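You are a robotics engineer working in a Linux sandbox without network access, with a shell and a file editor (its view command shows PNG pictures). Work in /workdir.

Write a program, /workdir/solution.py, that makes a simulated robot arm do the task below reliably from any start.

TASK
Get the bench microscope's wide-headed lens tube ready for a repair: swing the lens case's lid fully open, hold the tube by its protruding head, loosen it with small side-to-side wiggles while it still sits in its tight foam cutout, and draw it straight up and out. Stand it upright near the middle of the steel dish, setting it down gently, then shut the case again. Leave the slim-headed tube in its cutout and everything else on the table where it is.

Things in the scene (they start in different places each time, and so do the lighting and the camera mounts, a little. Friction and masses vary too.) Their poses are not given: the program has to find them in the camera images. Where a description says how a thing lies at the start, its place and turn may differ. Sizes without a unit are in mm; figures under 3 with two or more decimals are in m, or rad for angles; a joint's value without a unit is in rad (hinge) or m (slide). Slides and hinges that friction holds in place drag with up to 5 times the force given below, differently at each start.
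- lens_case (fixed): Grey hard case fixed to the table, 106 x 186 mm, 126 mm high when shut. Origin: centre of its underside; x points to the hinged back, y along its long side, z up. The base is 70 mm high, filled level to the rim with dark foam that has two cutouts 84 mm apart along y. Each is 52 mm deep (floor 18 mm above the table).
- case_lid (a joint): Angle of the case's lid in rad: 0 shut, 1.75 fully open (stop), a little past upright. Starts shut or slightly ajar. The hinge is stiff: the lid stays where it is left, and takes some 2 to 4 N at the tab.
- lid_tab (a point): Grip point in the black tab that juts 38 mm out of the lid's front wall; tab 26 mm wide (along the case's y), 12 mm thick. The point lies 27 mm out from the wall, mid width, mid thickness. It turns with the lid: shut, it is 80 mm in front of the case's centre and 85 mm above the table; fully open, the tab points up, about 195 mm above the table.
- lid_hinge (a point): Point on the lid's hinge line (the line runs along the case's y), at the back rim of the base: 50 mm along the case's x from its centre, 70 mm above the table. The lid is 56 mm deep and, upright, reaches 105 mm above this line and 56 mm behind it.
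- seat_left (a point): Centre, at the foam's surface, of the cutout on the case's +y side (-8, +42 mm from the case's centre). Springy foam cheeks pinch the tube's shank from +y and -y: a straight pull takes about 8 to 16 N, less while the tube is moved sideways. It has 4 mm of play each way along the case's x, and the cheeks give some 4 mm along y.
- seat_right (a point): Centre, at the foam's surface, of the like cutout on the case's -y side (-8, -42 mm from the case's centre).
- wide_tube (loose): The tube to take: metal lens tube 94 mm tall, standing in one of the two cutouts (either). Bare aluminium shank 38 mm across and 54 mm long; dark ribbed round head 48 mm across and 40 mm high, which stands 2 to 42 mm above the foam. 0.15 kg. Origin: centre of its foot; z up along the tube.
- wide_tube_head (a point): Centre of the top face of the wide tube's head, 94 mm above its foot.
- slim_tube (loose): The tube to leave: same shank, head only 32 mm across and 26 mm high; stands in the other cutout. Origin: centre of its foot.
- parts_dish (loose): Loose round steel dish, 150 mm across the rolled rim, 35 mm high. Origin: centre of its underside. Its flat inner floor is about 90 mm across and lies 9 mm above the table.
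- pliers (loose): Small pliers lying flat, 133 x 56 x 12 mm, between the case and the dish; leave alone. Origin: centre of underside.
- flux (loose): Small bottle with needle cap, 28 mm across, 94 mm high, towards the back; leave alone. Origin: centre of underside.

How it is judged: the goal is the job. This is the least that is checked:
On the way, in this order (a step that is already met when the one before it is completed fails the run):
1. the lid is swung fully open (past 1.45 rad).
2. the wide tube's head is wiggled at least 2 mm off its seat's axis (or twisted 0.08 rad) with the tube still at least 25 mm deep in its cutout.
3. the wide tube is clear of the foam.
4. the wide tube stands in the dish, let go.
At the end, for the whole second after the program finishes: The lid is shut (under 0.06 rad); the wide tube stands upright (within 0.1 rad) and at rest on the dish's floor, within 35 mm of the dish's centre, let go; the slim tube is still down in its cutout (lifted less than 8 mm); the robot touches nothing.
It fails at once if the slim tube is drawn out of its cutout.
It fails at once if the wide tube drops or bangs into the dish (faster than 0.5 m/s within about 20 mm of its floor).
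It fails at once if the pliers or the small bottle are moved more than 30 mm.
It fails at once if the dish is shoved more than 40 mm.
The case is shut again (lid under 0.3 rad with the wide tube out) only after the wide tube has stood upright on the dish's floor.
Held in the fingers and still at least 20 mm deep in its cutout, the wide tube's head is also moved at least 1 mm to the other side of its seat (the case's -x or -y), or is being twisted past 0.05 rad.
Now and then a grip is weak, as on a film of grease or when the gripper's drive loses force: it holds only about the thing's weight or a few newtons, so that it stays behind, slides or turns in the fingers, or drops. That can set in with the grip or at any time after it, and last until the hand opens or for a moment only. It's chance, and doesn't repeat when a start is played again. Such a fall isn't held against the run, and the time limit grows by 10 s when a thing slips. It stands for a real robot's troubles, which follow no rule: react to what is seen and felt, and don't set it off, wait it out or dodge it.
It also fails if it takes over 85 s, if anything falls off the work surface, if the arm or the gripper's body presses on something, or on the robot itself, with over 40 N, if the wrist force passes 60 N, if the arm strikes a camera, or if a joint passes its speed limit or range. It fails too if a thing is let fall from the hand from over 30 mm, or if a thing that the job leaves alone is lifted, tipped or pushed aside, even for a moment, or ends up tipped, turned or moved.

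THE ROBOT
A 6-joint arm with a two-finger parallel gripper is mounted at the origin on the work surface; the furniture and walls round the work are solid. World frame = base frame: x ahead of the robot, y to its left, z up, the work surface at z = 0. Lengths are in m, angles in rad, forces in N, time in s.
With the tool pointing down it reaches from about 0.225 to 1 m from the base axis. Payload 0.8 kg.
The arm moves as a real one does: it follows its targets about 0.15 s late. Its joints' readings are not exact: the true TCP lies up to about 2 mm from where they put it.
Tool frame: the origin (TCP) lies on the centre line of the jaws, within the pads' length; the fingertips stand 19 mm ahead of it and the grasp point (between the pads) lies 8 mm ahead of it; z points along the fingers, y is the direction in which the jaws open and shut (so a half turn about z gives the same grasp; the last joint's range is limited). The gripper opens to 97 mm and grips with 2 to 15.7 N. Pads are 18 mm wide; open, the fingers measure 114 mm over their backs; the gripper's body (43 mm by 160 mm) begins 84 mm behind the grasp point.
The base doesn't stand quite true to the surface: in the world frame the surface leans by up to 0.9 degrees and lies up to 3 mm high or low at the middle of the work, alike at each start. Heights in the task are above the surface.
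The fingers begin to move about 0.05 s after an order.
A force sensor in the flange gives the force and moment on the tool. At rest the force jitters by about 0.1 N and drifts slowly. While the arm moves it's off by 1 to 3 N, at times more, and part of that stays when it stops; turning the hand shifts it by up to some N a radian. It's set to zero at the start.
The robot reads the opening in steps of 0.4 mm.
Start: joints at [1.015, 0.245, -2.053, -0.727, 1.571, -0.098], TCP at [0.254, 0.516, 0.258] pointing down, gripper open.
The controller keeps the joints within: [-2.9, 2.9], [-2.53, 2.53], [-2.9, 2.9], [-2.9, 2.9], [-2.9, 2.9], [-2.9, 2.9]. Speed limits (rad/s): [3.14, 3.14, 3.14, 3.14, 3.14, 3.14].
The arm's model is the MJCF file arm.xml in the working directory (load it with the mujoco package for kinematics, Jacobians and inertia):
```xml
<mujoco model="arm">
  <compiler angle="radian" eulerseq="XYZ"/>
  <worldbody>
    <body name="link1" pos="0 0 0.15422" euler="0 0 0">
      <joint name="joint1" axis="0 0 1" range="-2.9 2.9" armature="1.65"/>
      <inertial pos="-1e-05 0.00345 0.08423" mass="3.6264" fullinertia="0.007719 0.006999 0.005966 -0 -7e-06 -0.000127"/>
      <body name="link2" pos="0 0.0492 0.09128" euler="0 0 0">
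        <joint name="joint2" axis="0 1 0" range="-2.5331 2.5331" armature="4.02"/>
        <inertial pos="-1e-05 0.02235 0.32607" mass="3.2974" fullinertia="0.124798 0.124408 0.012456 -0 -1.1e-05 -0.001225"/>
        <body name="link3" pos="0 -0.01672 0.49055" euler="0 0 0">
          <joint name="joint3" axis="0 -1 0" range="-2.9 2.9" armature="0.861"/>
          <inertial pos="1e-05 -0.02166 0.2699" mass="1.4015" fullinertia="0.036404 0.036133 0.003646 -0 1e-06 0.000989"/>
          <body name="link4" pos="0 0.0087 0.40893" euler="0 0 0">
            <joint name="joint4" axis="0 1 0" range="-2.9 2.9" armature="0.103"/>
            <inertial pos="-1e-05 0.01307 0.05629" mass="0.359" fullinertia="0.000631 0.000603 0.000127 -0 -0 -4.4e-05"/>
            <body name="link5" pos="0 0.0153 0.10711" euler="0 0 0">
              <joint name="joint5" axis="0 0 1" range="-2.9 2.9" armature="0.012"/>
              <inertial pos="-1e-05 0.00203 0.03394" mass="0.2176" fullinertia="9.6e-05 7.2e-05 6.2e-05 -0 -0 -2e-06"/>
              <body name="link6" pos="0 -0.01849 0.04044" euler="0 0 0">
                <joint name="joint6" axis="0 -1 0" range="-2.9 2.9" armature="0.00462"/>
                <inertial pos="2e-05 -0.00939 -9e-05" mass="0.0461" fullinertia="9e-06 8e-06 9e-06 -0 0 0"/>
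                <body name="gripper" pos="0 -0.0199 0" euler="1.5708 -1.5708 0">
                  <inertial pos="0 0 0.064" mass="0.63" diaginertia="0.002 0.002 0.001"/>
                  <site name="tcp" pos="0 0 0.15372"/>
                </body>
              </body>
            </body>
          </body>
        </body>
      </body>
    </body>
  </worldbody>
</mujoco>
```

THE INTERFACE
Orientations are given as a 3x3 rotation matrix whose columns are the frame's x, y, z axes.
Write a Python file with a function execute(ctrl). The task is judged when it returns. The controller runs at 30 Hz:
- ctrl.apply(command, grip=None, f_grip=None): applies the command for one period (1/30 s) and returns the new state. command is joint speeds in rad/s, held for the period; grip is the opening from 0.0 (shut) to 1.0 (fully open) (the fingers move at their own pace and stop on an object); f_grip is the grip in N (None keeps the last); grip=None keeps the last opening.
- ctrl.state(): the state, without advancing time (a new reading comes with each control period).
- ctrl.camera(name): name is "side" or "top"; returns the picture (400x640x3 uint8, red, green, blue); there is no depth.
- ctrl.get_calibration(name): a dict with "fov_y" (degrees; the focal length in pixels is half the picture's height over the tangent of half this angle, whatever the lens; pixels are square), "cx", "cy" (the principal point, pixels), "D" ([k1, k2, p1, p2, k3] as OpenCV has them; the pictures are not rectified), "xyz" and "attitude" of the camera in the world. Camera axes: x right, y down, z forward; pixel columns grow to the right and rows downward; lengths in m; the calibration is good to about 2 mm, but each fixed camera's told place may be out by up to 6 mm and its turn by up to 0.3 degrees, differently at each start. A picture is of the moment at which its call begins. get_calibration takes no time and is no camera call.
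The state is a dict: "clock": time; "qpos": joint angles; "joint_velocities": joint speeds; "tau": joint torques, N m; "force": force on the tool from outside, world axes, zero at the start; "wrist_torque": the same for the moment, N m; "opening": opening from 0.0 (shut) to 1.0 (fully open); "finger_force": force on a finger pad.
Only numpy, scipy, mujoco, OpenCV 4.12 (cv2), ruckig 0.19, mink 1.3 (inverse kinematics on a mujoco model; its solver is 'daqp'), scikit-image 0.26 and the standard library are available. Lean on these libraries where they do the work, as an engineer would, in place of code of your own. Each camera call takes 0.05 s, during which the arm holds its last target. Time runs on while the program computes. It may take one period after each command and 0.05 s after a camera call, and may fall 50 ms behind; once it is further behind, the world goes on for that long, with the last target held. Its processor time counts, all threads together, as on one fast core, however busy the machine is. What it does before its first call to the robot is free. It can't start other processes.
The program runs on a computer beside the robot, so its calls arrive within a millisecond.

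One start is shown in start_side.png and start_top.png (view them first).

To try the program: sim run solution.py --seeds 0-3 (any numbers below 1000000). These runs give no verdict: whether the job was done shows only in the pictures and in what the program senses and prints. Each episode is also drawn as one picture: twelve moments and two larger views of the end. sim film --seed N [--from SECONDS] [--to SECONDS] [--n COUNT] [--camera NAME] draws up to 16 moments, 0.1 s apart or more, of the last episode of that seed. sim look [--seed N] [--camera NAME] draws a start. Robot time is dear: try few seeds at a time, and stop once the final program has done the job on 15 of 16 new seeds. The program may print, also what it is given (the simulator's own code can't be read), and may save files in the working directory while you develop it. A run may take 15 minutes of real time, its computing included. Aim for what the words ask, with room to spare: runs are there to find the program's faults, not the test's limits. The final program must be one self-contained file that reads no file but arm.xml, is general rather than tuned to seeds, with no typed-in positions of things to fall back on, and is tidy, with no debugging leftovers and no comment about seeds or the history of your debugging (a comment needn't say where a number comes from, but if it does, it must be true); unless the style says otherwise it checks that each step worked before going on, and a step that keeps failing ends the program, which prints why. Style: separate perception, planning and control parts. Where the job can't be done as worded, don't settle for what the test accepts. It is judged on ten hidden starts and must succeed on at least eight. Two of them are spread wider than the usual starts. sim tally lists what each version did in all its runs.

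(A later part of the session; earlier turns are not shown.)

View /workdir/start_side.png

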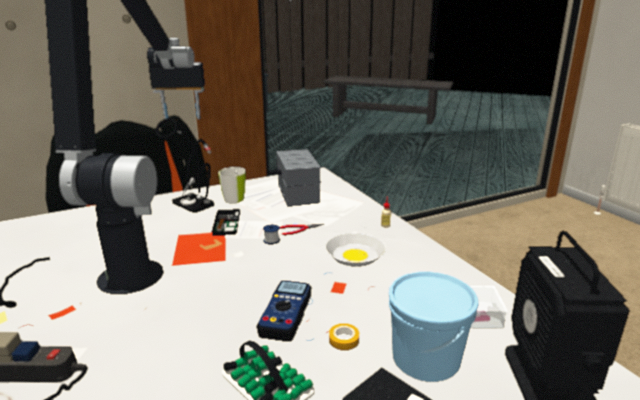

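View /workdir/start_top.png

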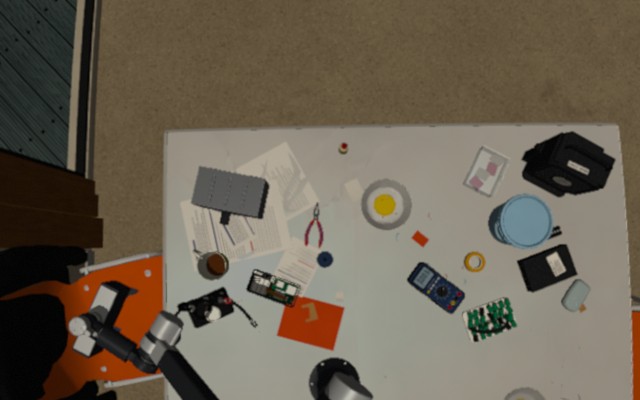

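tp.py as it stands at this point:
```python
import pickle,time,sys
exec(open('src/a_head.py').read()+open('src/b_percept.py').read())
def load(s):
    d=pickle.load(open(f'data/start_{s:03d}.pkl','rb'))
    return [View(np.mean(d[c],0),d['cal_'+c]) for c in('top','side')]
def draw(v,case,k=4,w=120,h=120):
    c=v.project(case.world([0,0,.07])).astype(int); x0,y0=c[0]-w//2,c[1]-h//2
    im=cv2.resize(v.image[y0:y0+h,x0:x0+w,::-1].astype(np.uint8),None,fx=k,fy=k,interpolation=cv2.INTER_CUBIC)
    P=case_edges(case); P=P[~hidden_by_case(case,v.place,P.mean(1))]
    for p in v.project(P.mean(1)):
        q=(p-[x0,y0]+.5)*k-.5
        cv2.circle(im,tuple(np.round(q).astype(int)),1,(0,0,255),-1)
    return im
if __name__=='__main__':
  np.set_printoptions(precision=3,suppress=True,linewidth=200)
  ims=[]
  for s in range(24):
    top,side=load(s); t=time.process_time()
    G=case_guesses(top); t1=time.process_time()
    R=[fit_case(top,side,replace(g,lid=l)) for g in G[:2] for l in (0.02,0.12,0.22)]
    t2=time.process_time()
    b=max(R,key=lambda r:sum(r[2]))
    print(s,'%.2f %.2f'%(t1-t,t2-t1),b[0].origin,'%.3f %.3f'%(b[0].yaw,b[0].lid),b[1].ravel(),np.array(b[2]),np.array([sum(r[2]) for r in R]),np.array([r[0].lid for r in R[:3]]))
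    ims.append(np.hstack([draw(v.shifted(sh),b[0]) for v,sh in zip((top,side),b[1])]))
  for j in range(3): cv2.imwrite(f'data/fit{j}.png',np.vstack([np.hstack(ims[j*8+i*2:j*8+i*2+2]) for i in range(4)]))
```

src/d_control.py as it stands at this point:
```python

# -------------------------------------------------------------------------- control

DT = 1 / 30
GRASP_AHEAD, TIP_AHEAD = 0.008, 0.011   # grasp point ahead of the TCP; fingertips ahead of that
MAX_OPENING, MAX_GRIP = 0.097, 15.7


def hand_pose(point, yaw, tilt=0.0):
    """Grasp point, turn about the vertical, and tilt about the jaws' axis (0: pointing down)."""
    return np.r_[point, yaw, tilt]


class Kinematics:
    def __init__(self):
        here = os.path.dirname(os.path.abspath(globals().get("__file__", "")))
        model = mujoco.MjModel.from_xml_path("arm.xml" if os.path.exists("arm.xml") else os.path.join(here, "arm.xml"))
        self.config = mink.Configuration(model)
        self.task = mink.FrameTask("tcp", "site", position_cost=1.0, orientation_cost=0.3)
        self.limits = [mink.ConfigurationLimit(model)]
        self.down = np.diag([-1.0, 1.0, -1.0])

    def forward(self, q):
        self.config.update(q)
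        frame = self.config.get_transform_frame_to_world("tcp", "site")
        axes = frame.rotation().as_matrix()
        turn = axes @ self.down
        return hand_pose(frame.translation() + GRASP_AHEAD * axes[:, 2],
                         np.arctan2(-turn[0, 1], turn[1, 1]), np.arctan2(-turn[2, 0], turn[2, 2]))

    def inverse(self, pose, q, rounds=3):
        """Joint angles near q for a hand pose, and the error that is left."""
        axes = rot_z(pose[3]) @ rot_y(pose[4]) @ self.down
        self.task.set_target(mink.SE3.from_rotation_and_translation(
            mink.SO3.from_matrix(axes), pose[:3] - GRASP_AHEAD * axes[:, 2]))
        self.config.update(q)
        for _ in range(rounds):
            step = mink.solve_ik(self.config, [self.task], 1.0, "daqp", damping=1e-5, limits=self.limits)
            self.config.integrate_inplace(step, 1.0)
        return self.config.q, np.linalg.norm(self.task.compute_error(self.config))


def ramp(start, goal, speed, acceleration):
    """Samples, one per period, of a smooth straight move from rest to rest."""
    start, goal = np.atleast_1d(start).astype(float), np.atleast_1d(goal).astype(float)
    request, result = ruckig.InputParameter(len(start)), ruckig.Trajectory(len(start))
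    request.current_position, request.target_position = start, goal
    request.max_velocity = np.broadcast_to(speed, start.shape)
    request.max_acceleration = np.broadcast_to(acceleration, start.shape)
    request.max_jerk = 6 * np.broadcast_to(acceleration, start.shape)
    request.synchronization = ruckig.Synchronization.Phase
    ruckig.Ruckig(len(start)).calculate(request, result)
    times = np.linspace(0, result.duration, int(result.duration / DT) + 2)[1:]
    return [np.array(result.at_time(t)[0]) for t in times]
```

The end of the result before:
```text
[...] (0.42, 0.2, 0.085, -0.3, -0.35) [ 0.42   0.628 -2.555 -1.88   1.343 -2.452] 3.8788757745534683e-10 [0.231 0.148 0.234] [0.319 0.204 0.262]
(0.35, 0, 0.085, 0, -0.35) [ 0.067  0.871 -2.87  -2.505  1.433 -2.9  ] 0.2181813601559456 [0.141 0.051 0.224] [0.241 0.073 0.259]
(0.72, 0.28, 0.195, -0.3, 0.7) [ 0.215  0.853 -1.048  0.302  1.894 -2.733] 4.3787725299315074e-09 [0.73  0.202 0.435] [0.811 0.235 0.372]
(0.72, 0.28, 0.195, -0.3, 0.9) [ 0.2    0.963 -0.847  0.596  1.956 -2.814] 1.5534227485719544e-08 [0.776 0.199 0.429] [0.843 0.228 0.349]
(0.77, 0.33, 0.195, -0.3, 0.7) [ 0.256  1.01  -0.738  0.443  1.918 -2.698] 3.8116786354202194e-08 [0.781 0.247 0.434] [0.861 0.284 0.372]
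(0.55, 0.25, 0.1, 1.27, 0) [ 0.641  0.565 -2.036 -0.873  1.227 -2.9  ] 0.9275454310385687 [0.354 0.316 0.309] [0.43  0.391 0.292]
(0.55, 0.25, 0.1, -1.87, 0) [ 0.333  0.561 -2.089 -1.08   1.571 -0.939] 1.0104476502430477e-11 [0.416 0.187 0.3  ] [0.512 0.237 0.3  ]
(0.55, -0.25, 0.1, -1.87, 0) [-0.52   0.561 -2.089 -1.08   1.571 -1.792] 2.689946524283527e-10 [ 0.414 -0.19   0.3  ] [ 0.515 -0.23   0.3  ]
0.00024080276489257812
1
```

```bash
cd /workdir; sed -i 's/np.diag(\[-1.0, 1.0, -1.0\])/np.diag([1.0, -1.0, -1.0])/' src/d_control.py
cat > src/x_arm.py <<'E'
import pickle,glob
class Arm:
    def __init__(self, ctrl, kin):
        self.ctrl, self.kin = ctrl, kin
        self.state = ctrl.state()
        self.q = np.array(self.state["qpos"]); self.target = kin.forward(self.q)
        self.grip=None; self.f=None; self.log=[]; self.tag=''
    @property
    def pose(self): return self.kin.forward(self.state['qpos'])
    @property
    def force(self): return np.array(self.state['force'])
    def step(self, pose=None):
        if pose is not None: self.target=np.array(pose)
        q,e=self.kin.inverse(self.target,self.q)
        v=(q-self.q)/DT; v/=max(1,np.abs(v).max()/2.2)
        self.q=self.q+v*DT
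        self.state=self.ctrl.apply(v,grip=self.grip,f_grip=self.f)
        self.log.append((self.tag,self.target.copy(),self.pose,dict(self.state)))
    def wait(self,t):
        for _ in range(round(t/DT)): self.step()
    def move(self,pose,speed=.3):
        for p in ramp(self.target,pose,[speed]*3+[1.3,1.0],[.7]*3+[3,3]): self.step(p)
def snap(ctrl,n=1):
    return {c:(np.mean([ctrl.camera(c) for _ in range(n)],0),ctrl.get_calibration(c)) for c in('top','side')}
def find_case(top,side):
    R=[fit_case(top,side,replace(g,lid=l)) for g in case_guesses(top)[:2] for l in (0.03,0.18)]
    return max(R,key=lambda r:sum(r[2]))
E
cat > src/x1.py <<'E'
def execute(ctrl):
    np.set_printoptions(precision=4,suppress=True)
    kin=Kinematics(); arm=Arm(ctrl,kin); S={}
    try:
        S['start']=snap(ctrl); top,side=[View(*S['start'][c]) for c in('top','side')]
        case,sh,sup=find_case(top,side); print(case,sup,ctrl.state()['clock']); S['case']=(case.origin,case.yaw,case.lid,sh)
        G=np.array([-.076,0,.083]); ex,ey=case.axes[:,0],case.axes[:,1]
        tilt=lambda a: -0.3+0.55*a
        arm.grip=.6; arm.f=15.7; arm.tag='go'
        g=case.on_lid(G)
        arm.move(hand_pose(np.r_[(g-.03*ex)[:2],.24],case.yaw,tilt(case.lid)))
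        arm.move(hand_pose(g,case.yaw,tilt(case.lid)),.15); arm.tag='rest'; arm.wait(.7)
        S['tab']=snap(ctrl)
        arm.tag='wall'; f0=arm.force; p0=arm.target.copy()
        for i in range(90):
            arm.step(arm.target+np.r_[ex*.012*DT,0,0])
            if (arm.force-f0)@ex<-4: break
        print('wall',case.local(arm.pose[:3]),case.local(arm.target[:3])); arm.wait(.5)
        arm.tag='back'; arm.move(p0,.05); arm.wait(.4)
        arm.tag='close'; f0=arm.force; arm.grip=0
        for i in range(50):
            arm.step(arm.target+np.r_[ey*np.clip(((arm.force-f0)@ey)*.001,-.02,.02)*DT,0,0])
        print('y',case.local(arm.pose[:3]),arm.state['opening']*.097)
        arm.tag='swing'; off=arm.target[:3]-g
        for (a,) in ramp(case.lid,1.68,.45,1.0):
            rad=case.on_lid(G,a)-case.world(HINGE); rad/=np.linalg.norm(rad)
            f=arm.force-f0
            off=off+(rad*(f@rad)+ey*(f@ey))*.001*DT
            arm.step(hand_pose(case.on_lid(G,a)+off,case.yaw,tilt(a)))
        arm.wait(.5); S['swung']=snap(ctrl); print('off',off@case.axes)
        arm.tag='stop'; f1=arm.force
        while a<1.85 and (arm.force-f0)@ex>-22:
            a+=.1*DT; arm.step(hand_pose(case.on_lid(G,a)+off,case.yaw,tilt(a)))
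        arm.tag='release'; arm.grip=.6; arm.wait(.6)
        arm.move(hand_pose(arm.target[:3]+[0,0,.06],case.yaw,.3))
        arm.move(hand_pose(case.world([-.2,0,.26]),case.yaw,0)); arm.wait(.4)
        S['open']=snap(ctrl,2)
    finally:
        S['log']=arm.log
        n=len(glob.glob('/workdir/data/x1_*.pkl')); pickle.dump(S,open(f'/workdir/data/x1_{n}.pkl','wb'))
E
cat src/a_head.py src/b_percept.py src/d_control.py src/x_arm.py src/x1.py > exp.py; time sim run exp.py --seeds 0-1
cat > pl.py <<'E'
import pickle,sys,numpy as np,cv2
def plot(series,t,tags,fn,W=1800,H=220):
    rows=[]
    cols=[(0,0,255),(0,160,0),(255,0,0),(0,0,0),(200,0,200)]
    for name,Y in series:
        Y=np.asarray(Y).reshape(len(t),-1); im=np.full((H,W,3),255,np.uint8)
        lo,hi=Y.min(),Y.max()+1e-9
        X=(60+(t-t[0])/(t[-1]-t[0])*(W-70)).astype(int); f=lambda y:(H-12-(y-lo)/(hi-lo)*(H-30))
        for v in np.linspace(lo,hi,5):
            cv2.line(im,(60,int(f(v))),(W,int(f(v))),(225,225,225)); cv2.putText(im,'%.1f'%v,(0,int(f(v))+4),0,.45,(0,0,0))
        for i in range(len(t)):
            if i==0 or tags[i]!=tags[i-1]:
                cv2.line(im,(X[i],0),(X[i],H),(180,180,180)); cv2.putText(im,f'{tags[i]} {t[i]:.1f}',(X[i]+2,26+12*(i%3)),0,.4,(90,90,90))
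        for j in range(Y.shape[1]): cv2.polylines(im,[np.c_[X,f(Y[:,j])].astype(np.int32)],False,cols[j],1,cv2.LINE_AA)
        cv2.putText(im,name,(62,12),0,.5,(0,0,0)); rows.append(im)
    cv2.imwrite(fn,np.vstack(rows))
if __name__=='__main__':
    S=pickle.load(open(sys.argv[1],'rb')); L=S['log']
    if len(sys.argv)>2: L=[l for l in L if float(sys.argv[2])<=l[3]['clock']<=float(sys.argv[3])]
    o,yaw=S['case'][:2]; c,s=np.cos(yaw),np.sin(yaw); R=np.array([[c,-s,0],[s,c,0],[0,0,1]])
    t=np.array([l[3]['clock'] for l in L]); T=np.array([l[1] for l in L]); P=np.array([l[2] for l in L]); g=lambda k:np.array([l[3][k] for l in L])
    plot([('pos',(P[:,:3]-o)@R*1e3),('err',np.clip((T-P)[:,:3]@R*1e3,-8,8)),('force',g('force')@R),('torque x10',g('wrist_torque')@R*10),('opening',g('opening')*97),('finger',g('finger_force'))],t,[l[0] for l in L],'data/plot.png')
E
python pl.py data/x1_0.pkl
```

View /workdir/data/plot.png

```text
seed 0: ran (20.23 s, 1.4 s of it while the program computed)
  peaks (forces smoothed over 0.04 s; joint_speed as a share of its limit): {'wrist_N': 24.66, 'joint_speed': 0.25}
  printed:
    Case(origin=array([ 0.5698,  0.2149, -0.0005]), yaw=np.float64(-0.29739228052648253), lid=np.float64(0.13593134121942435)) [np.float32(0.9067778), np.float32(0.77581304)] 1.4
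    wall [-0.0632  0.0003  0.1003] [-0.0611  0.      0.1   ]
    y [-0.0727 -0.0036  0.1   ] 0.02588943661971831
    off [ 0.0059 -0.0073 -0.0076]
seed 1: ran (21.13 s, 1.3 s of it while the program computed)
  peaks (forces smoothed over 0.04 s; joint_speed as a share of its limit): {'wrist_N': 29.63, 'joint_speed': 0.28}
  printed:
    Case(origin=array([ 0.5206, -0.1026, -0.0016]), yaw=np.float64(0.2680835702438435), lid=np.float64(0.1849415046151401)) [np.float32(0.89755285), np.float32(0.82299215)] 1.35
    wall [-0.0628 -0.0002  0.1062] [-0.0607  0.      0.1059]
    y [-0.0704 -0.0065  0.1078] 0.02588943661971831
    off [ 0.0046 -0.005  -0.0033]
seed 0 drawn, picture: /workdir/pics/film_26_0.png
seed 1 drawn, picture: /workdir/pics/film_26_1.png
2 run

real	0m21.173s
user	0m0.028s
sys	0m0.000s
```

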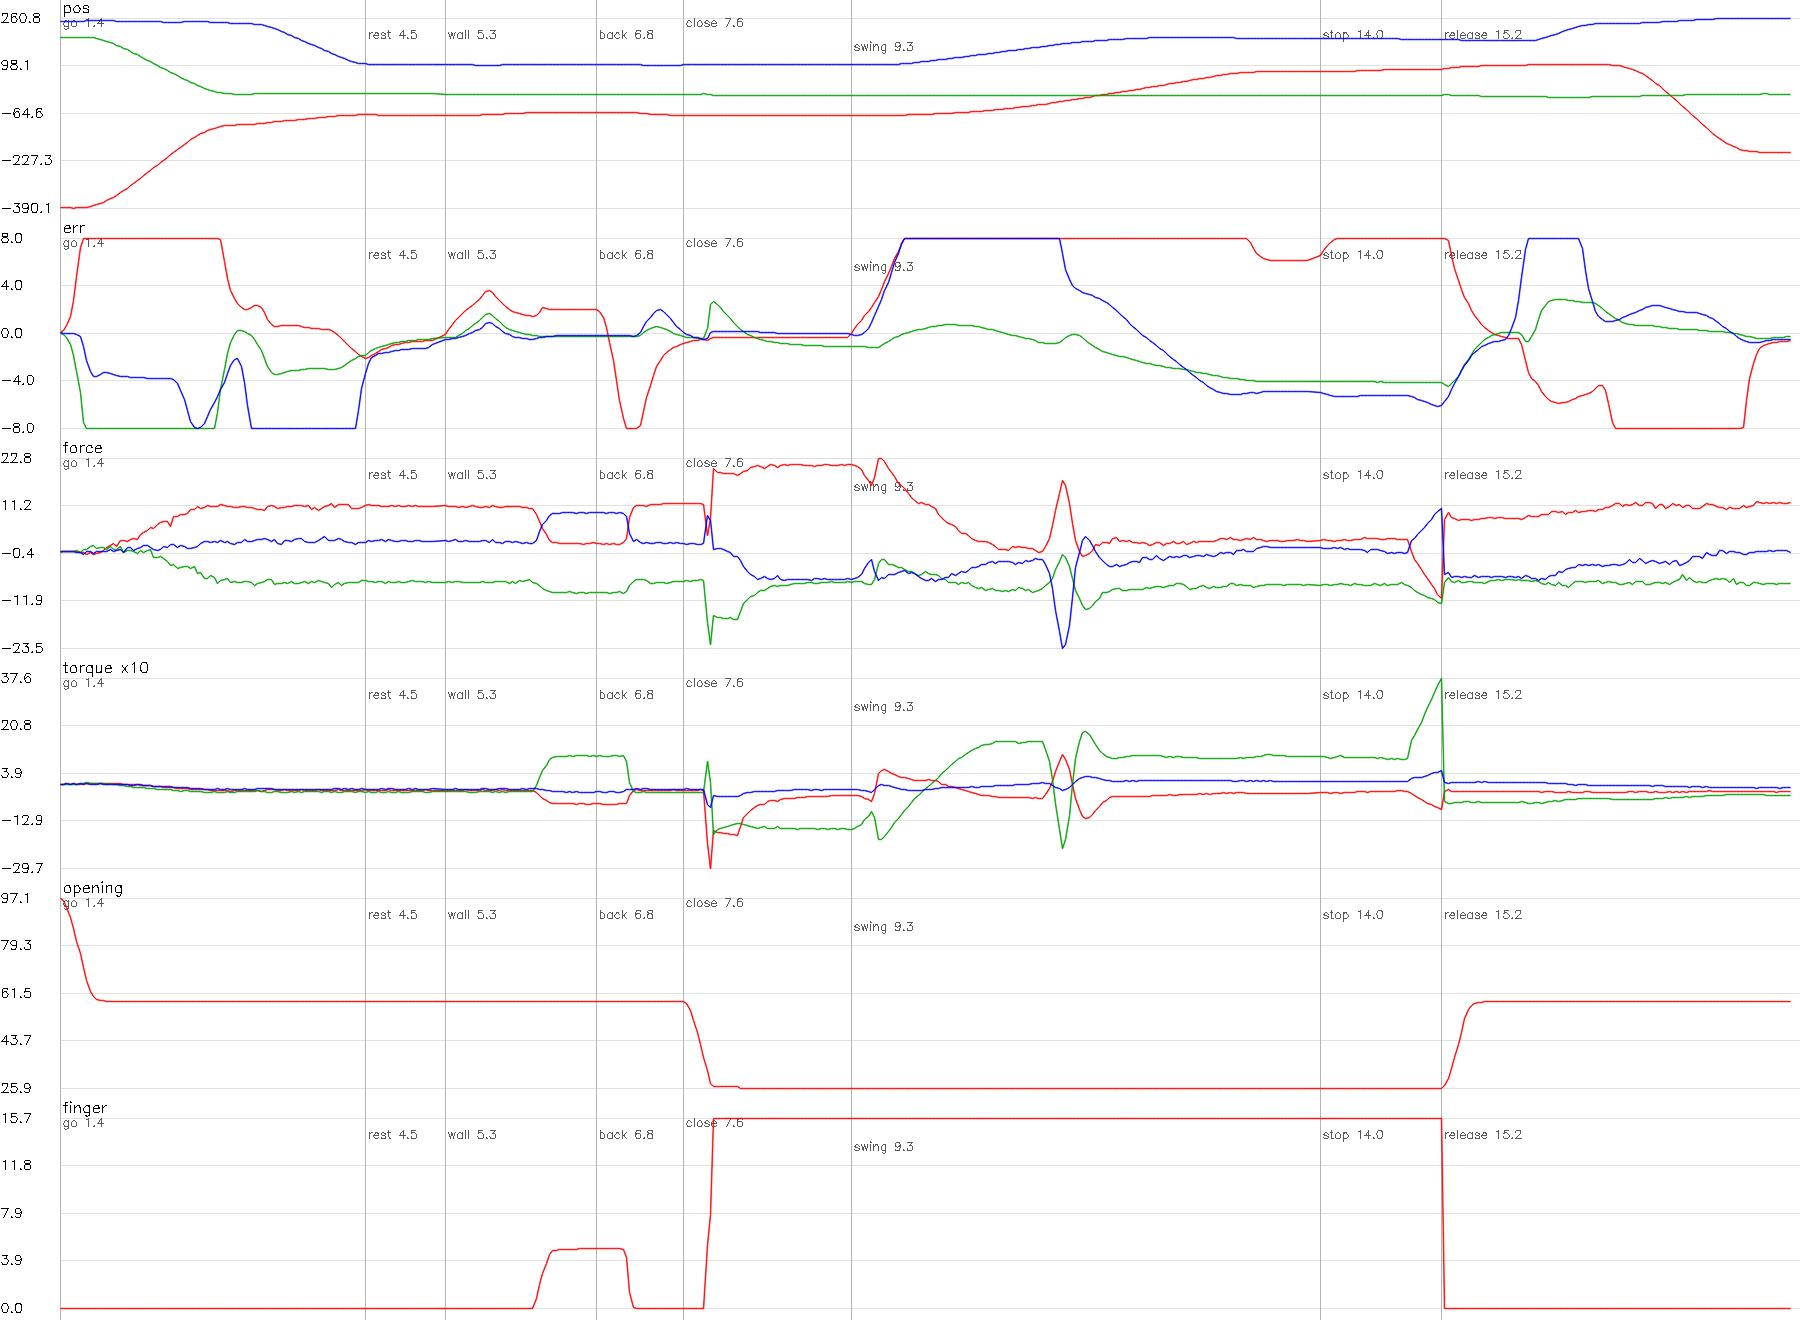

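View /workdir/pics/film_26_1.png

```bash
cd /workdir; cat > t2.py <<'E'
from tp import *
exec(open('src/d_control.py').read())
from pl import plot
np.set_printoptions(precision=3,suppress=True,linewidth=200)
rows=[]
for n in (0,1):
    S=pickle.load(open(f'data/x1_{n}.pkl','rb')); o,yaw,lid,sh=S['case']
    r=[]
    for key,a in (('tab',lid),('open',1.75)):
        for c,s in zip(('top','side'),sh): r.append(draw(View(*S[key][c]).shifted(s),Case(o,yaw,a)))
    rows.append(np.hstack(r))
cv2.imwrite('data/z.png',np.vstack(rows))
S=pickle.load(open(f'data/x1_1.pkl','rb'));L=S['log'];k=Kinematics();q=L[0][3]['qpos'];Q=[]
for l in L: q,_=k.inverse(l[1],q);Q.append(q)
Q=np.array(Q);g=lambda k:np.array([l[3][k] for l in L]);t=g('clock')
V=np.gradient(Q,axis=0)*30
E=(Q-g('qpos')-V*.13)*1e3
plot([('e123',np.clip(E[:,:3],-15,15)),('e456',np.clip(E[:,3:],-50,50)),('v123',g('joint_velocities')[:,:3]),('v456',g('joint_velocities')[:,3:]),('f',g('force')@rot_z(S['case'][1])),('tau456',g('tau')[:,3:])],t,[l[0] for l in L],'data/plot.png')
E
python t2.py
```

View /workdir/data/z.png

View /workdir/data/plot.png

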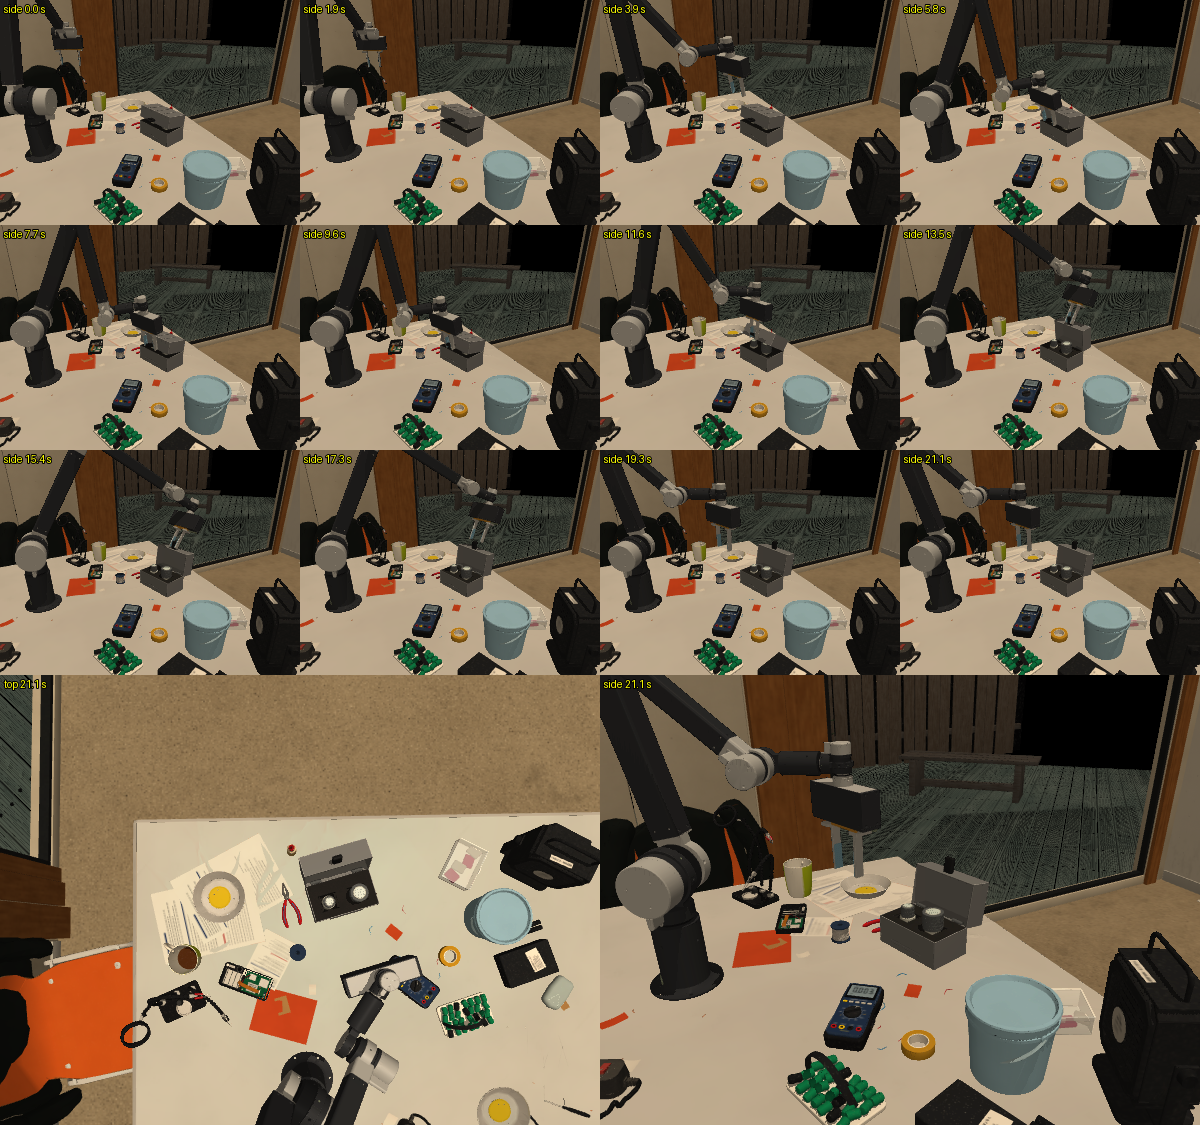

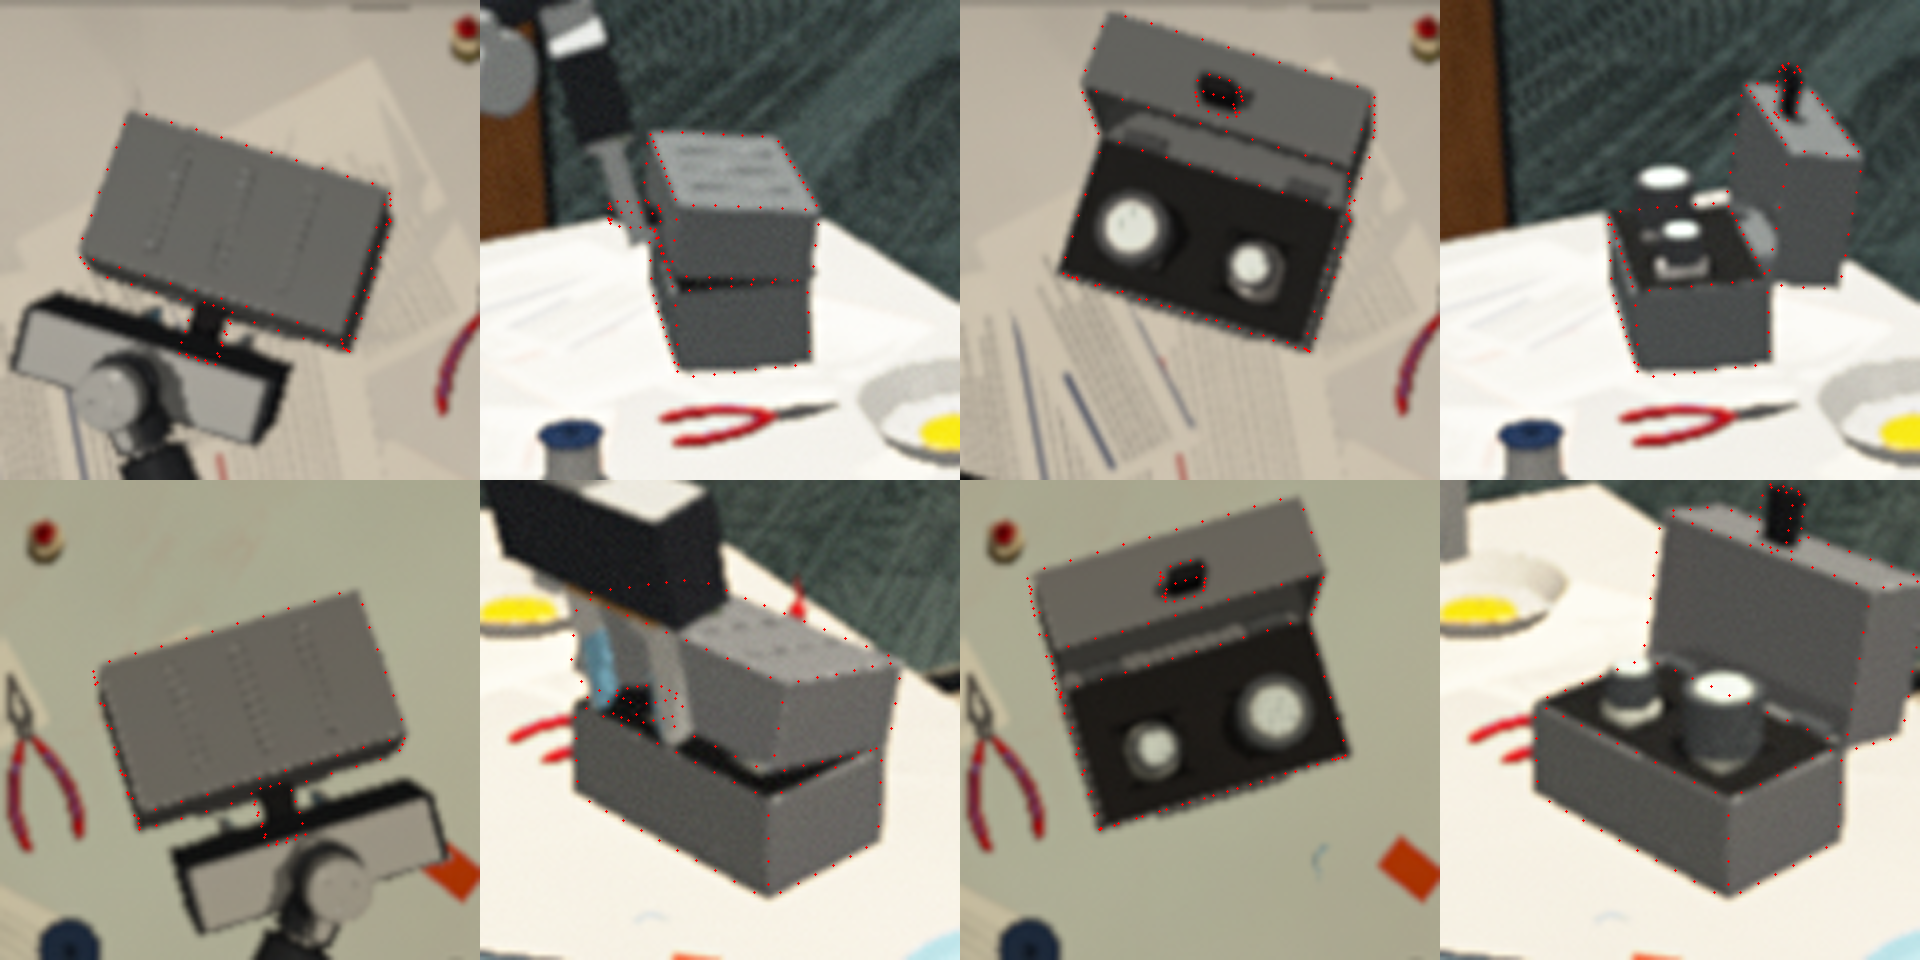

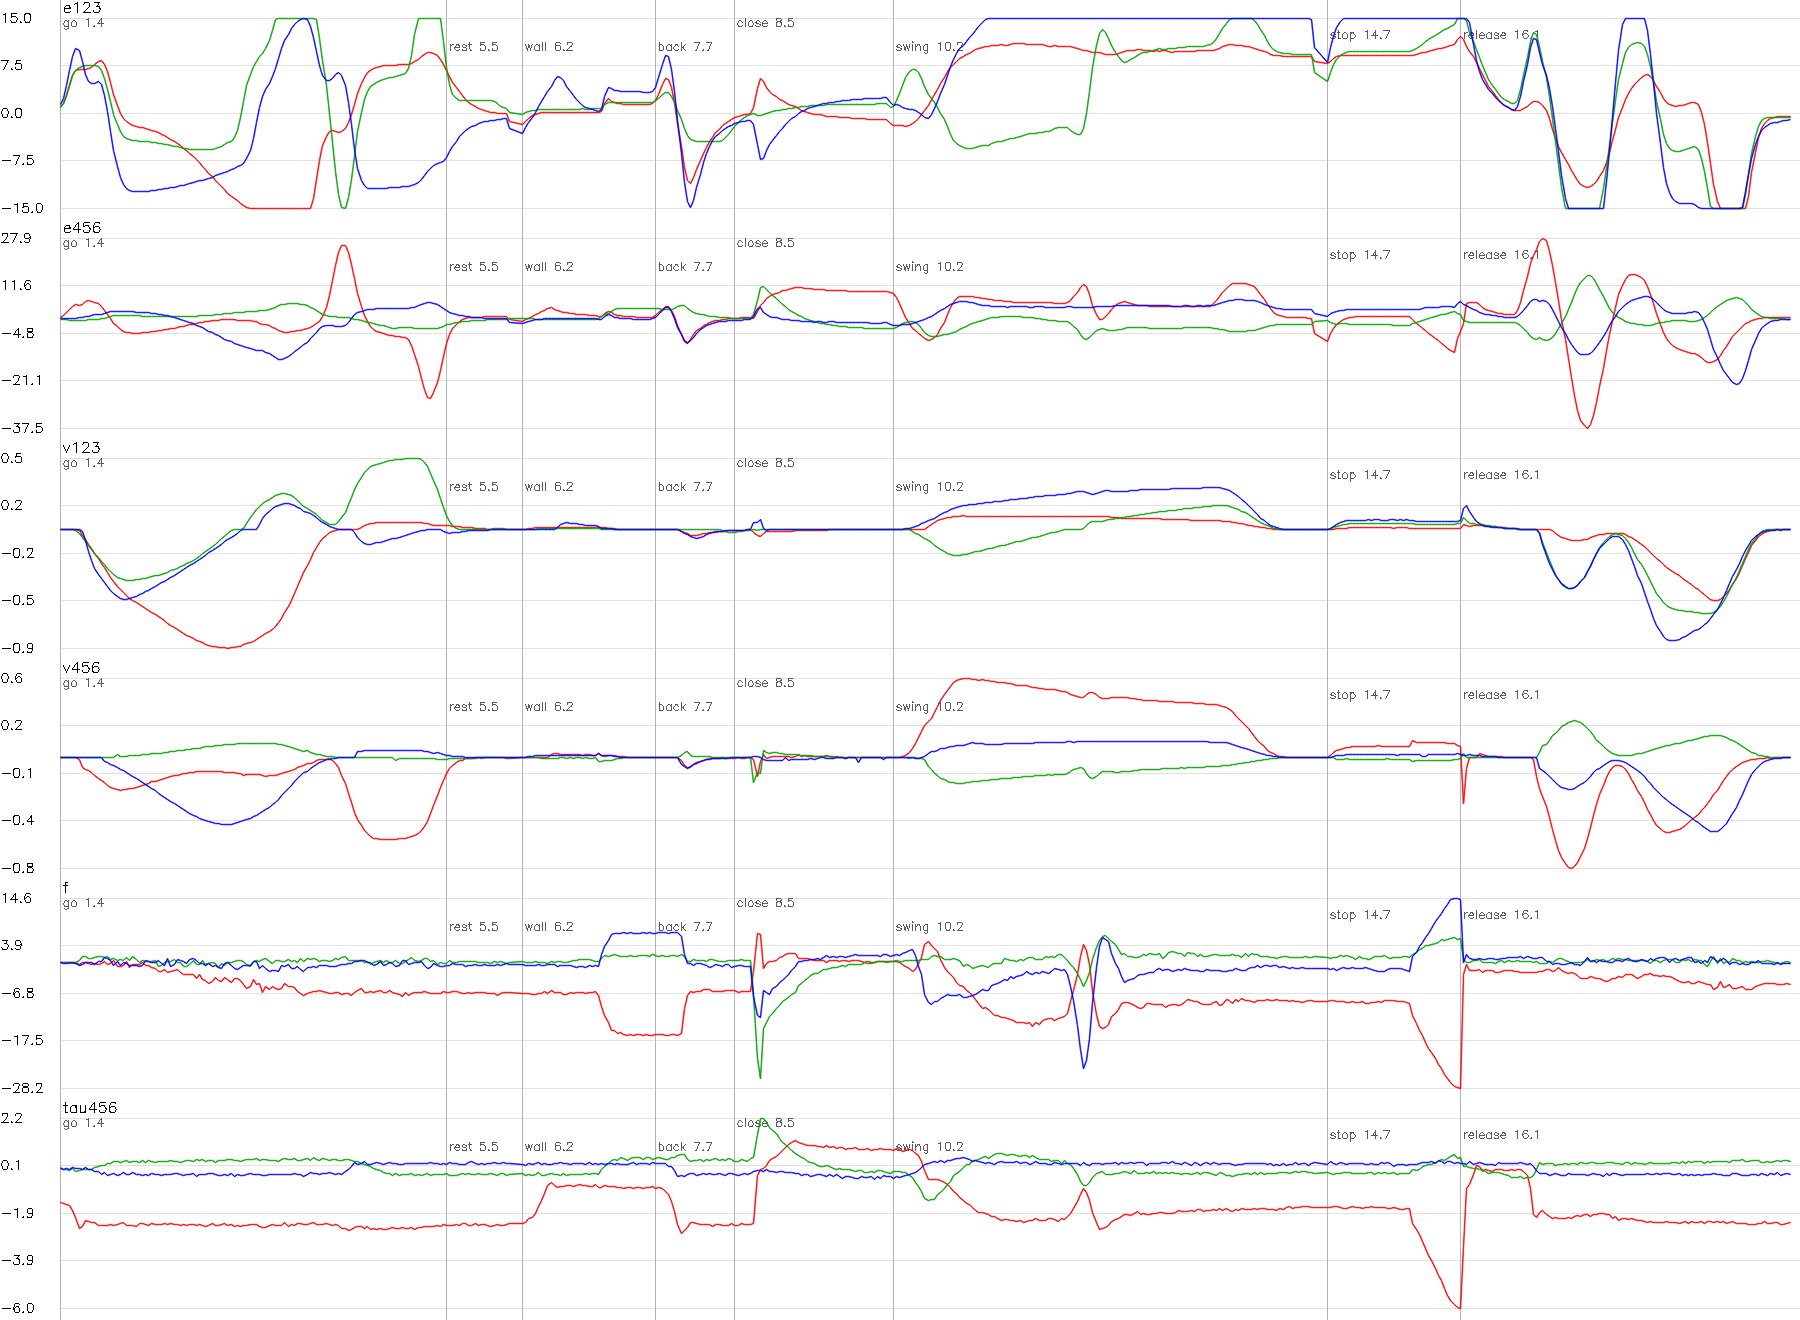

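```bash
cd /workdir; cat > t3.py <<'E'
from tp import *
exec(open('src/d_control.py').read())
from pl import plot
np.set_printoptions(precision=3,suppress=True,linewidth=200)
for n in (1,0):
    S=pickle.load(open(f'data/x1_{n}.pkl','rb'));L=S['log'];k=Kinematics();q=L[0][3]['qpos'];Q=[]
    for l in L: q,_=k.inverse(l[1],q);Q.append(q)
    Q=np.array(Q);g=lambda k:np.array([l[3][k] for l in L]);t=g('clock');tags=np.array([l[0] for l in L])
    m=k.config.model;d=mujoco.MjData(m);G=[];Rs=[]
    for q in g('qpos'):
        d.qpos[:]=q;mujoco.mj_forward(m,d);G.append(d.qfrc_bias.copy());Rs.append(d.site_xmat[0].reshape(3,3).copy())
    G=np.array(G);Rs=np.array(Rs)
    Qd=np.array([np.interp(t-.15,t,Q[:,j]) for j in range(6)]).T
    E=(Qd-g('qpos'))*1e3;T=g('tau')-G
    free=(g('finger_force')==0)
    A=(Rs-Rs[0])[free].reshape(-1,3);F=g('force')[free].ravel();b=np.linalg.lstsq(A,F,rcond=None)[0];print('bias',b,np.std(A@b-F))
    Fc=g('force')-(Rs-Rs[0])@b
    plot([(f'e{j+1} tau',np.c_[np.clip(E[:,j],-25,25),T[:,j]*3,g('joint_velocities')[:,j]*20]) for j in range(4)]+[('fraw',g('force')@rot_z(S['case'][1])),('f',Fc@rot_z(S['case'][1]))],t,tags,'data/plot.png')
E
python t3.py
```

View /workdir/data/plot.png

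```text
bias [-3.16   5.85  -5.286] 0.5202272808401347
bias [ 9.937 -2.829  0.781] 0.487304064177767
```

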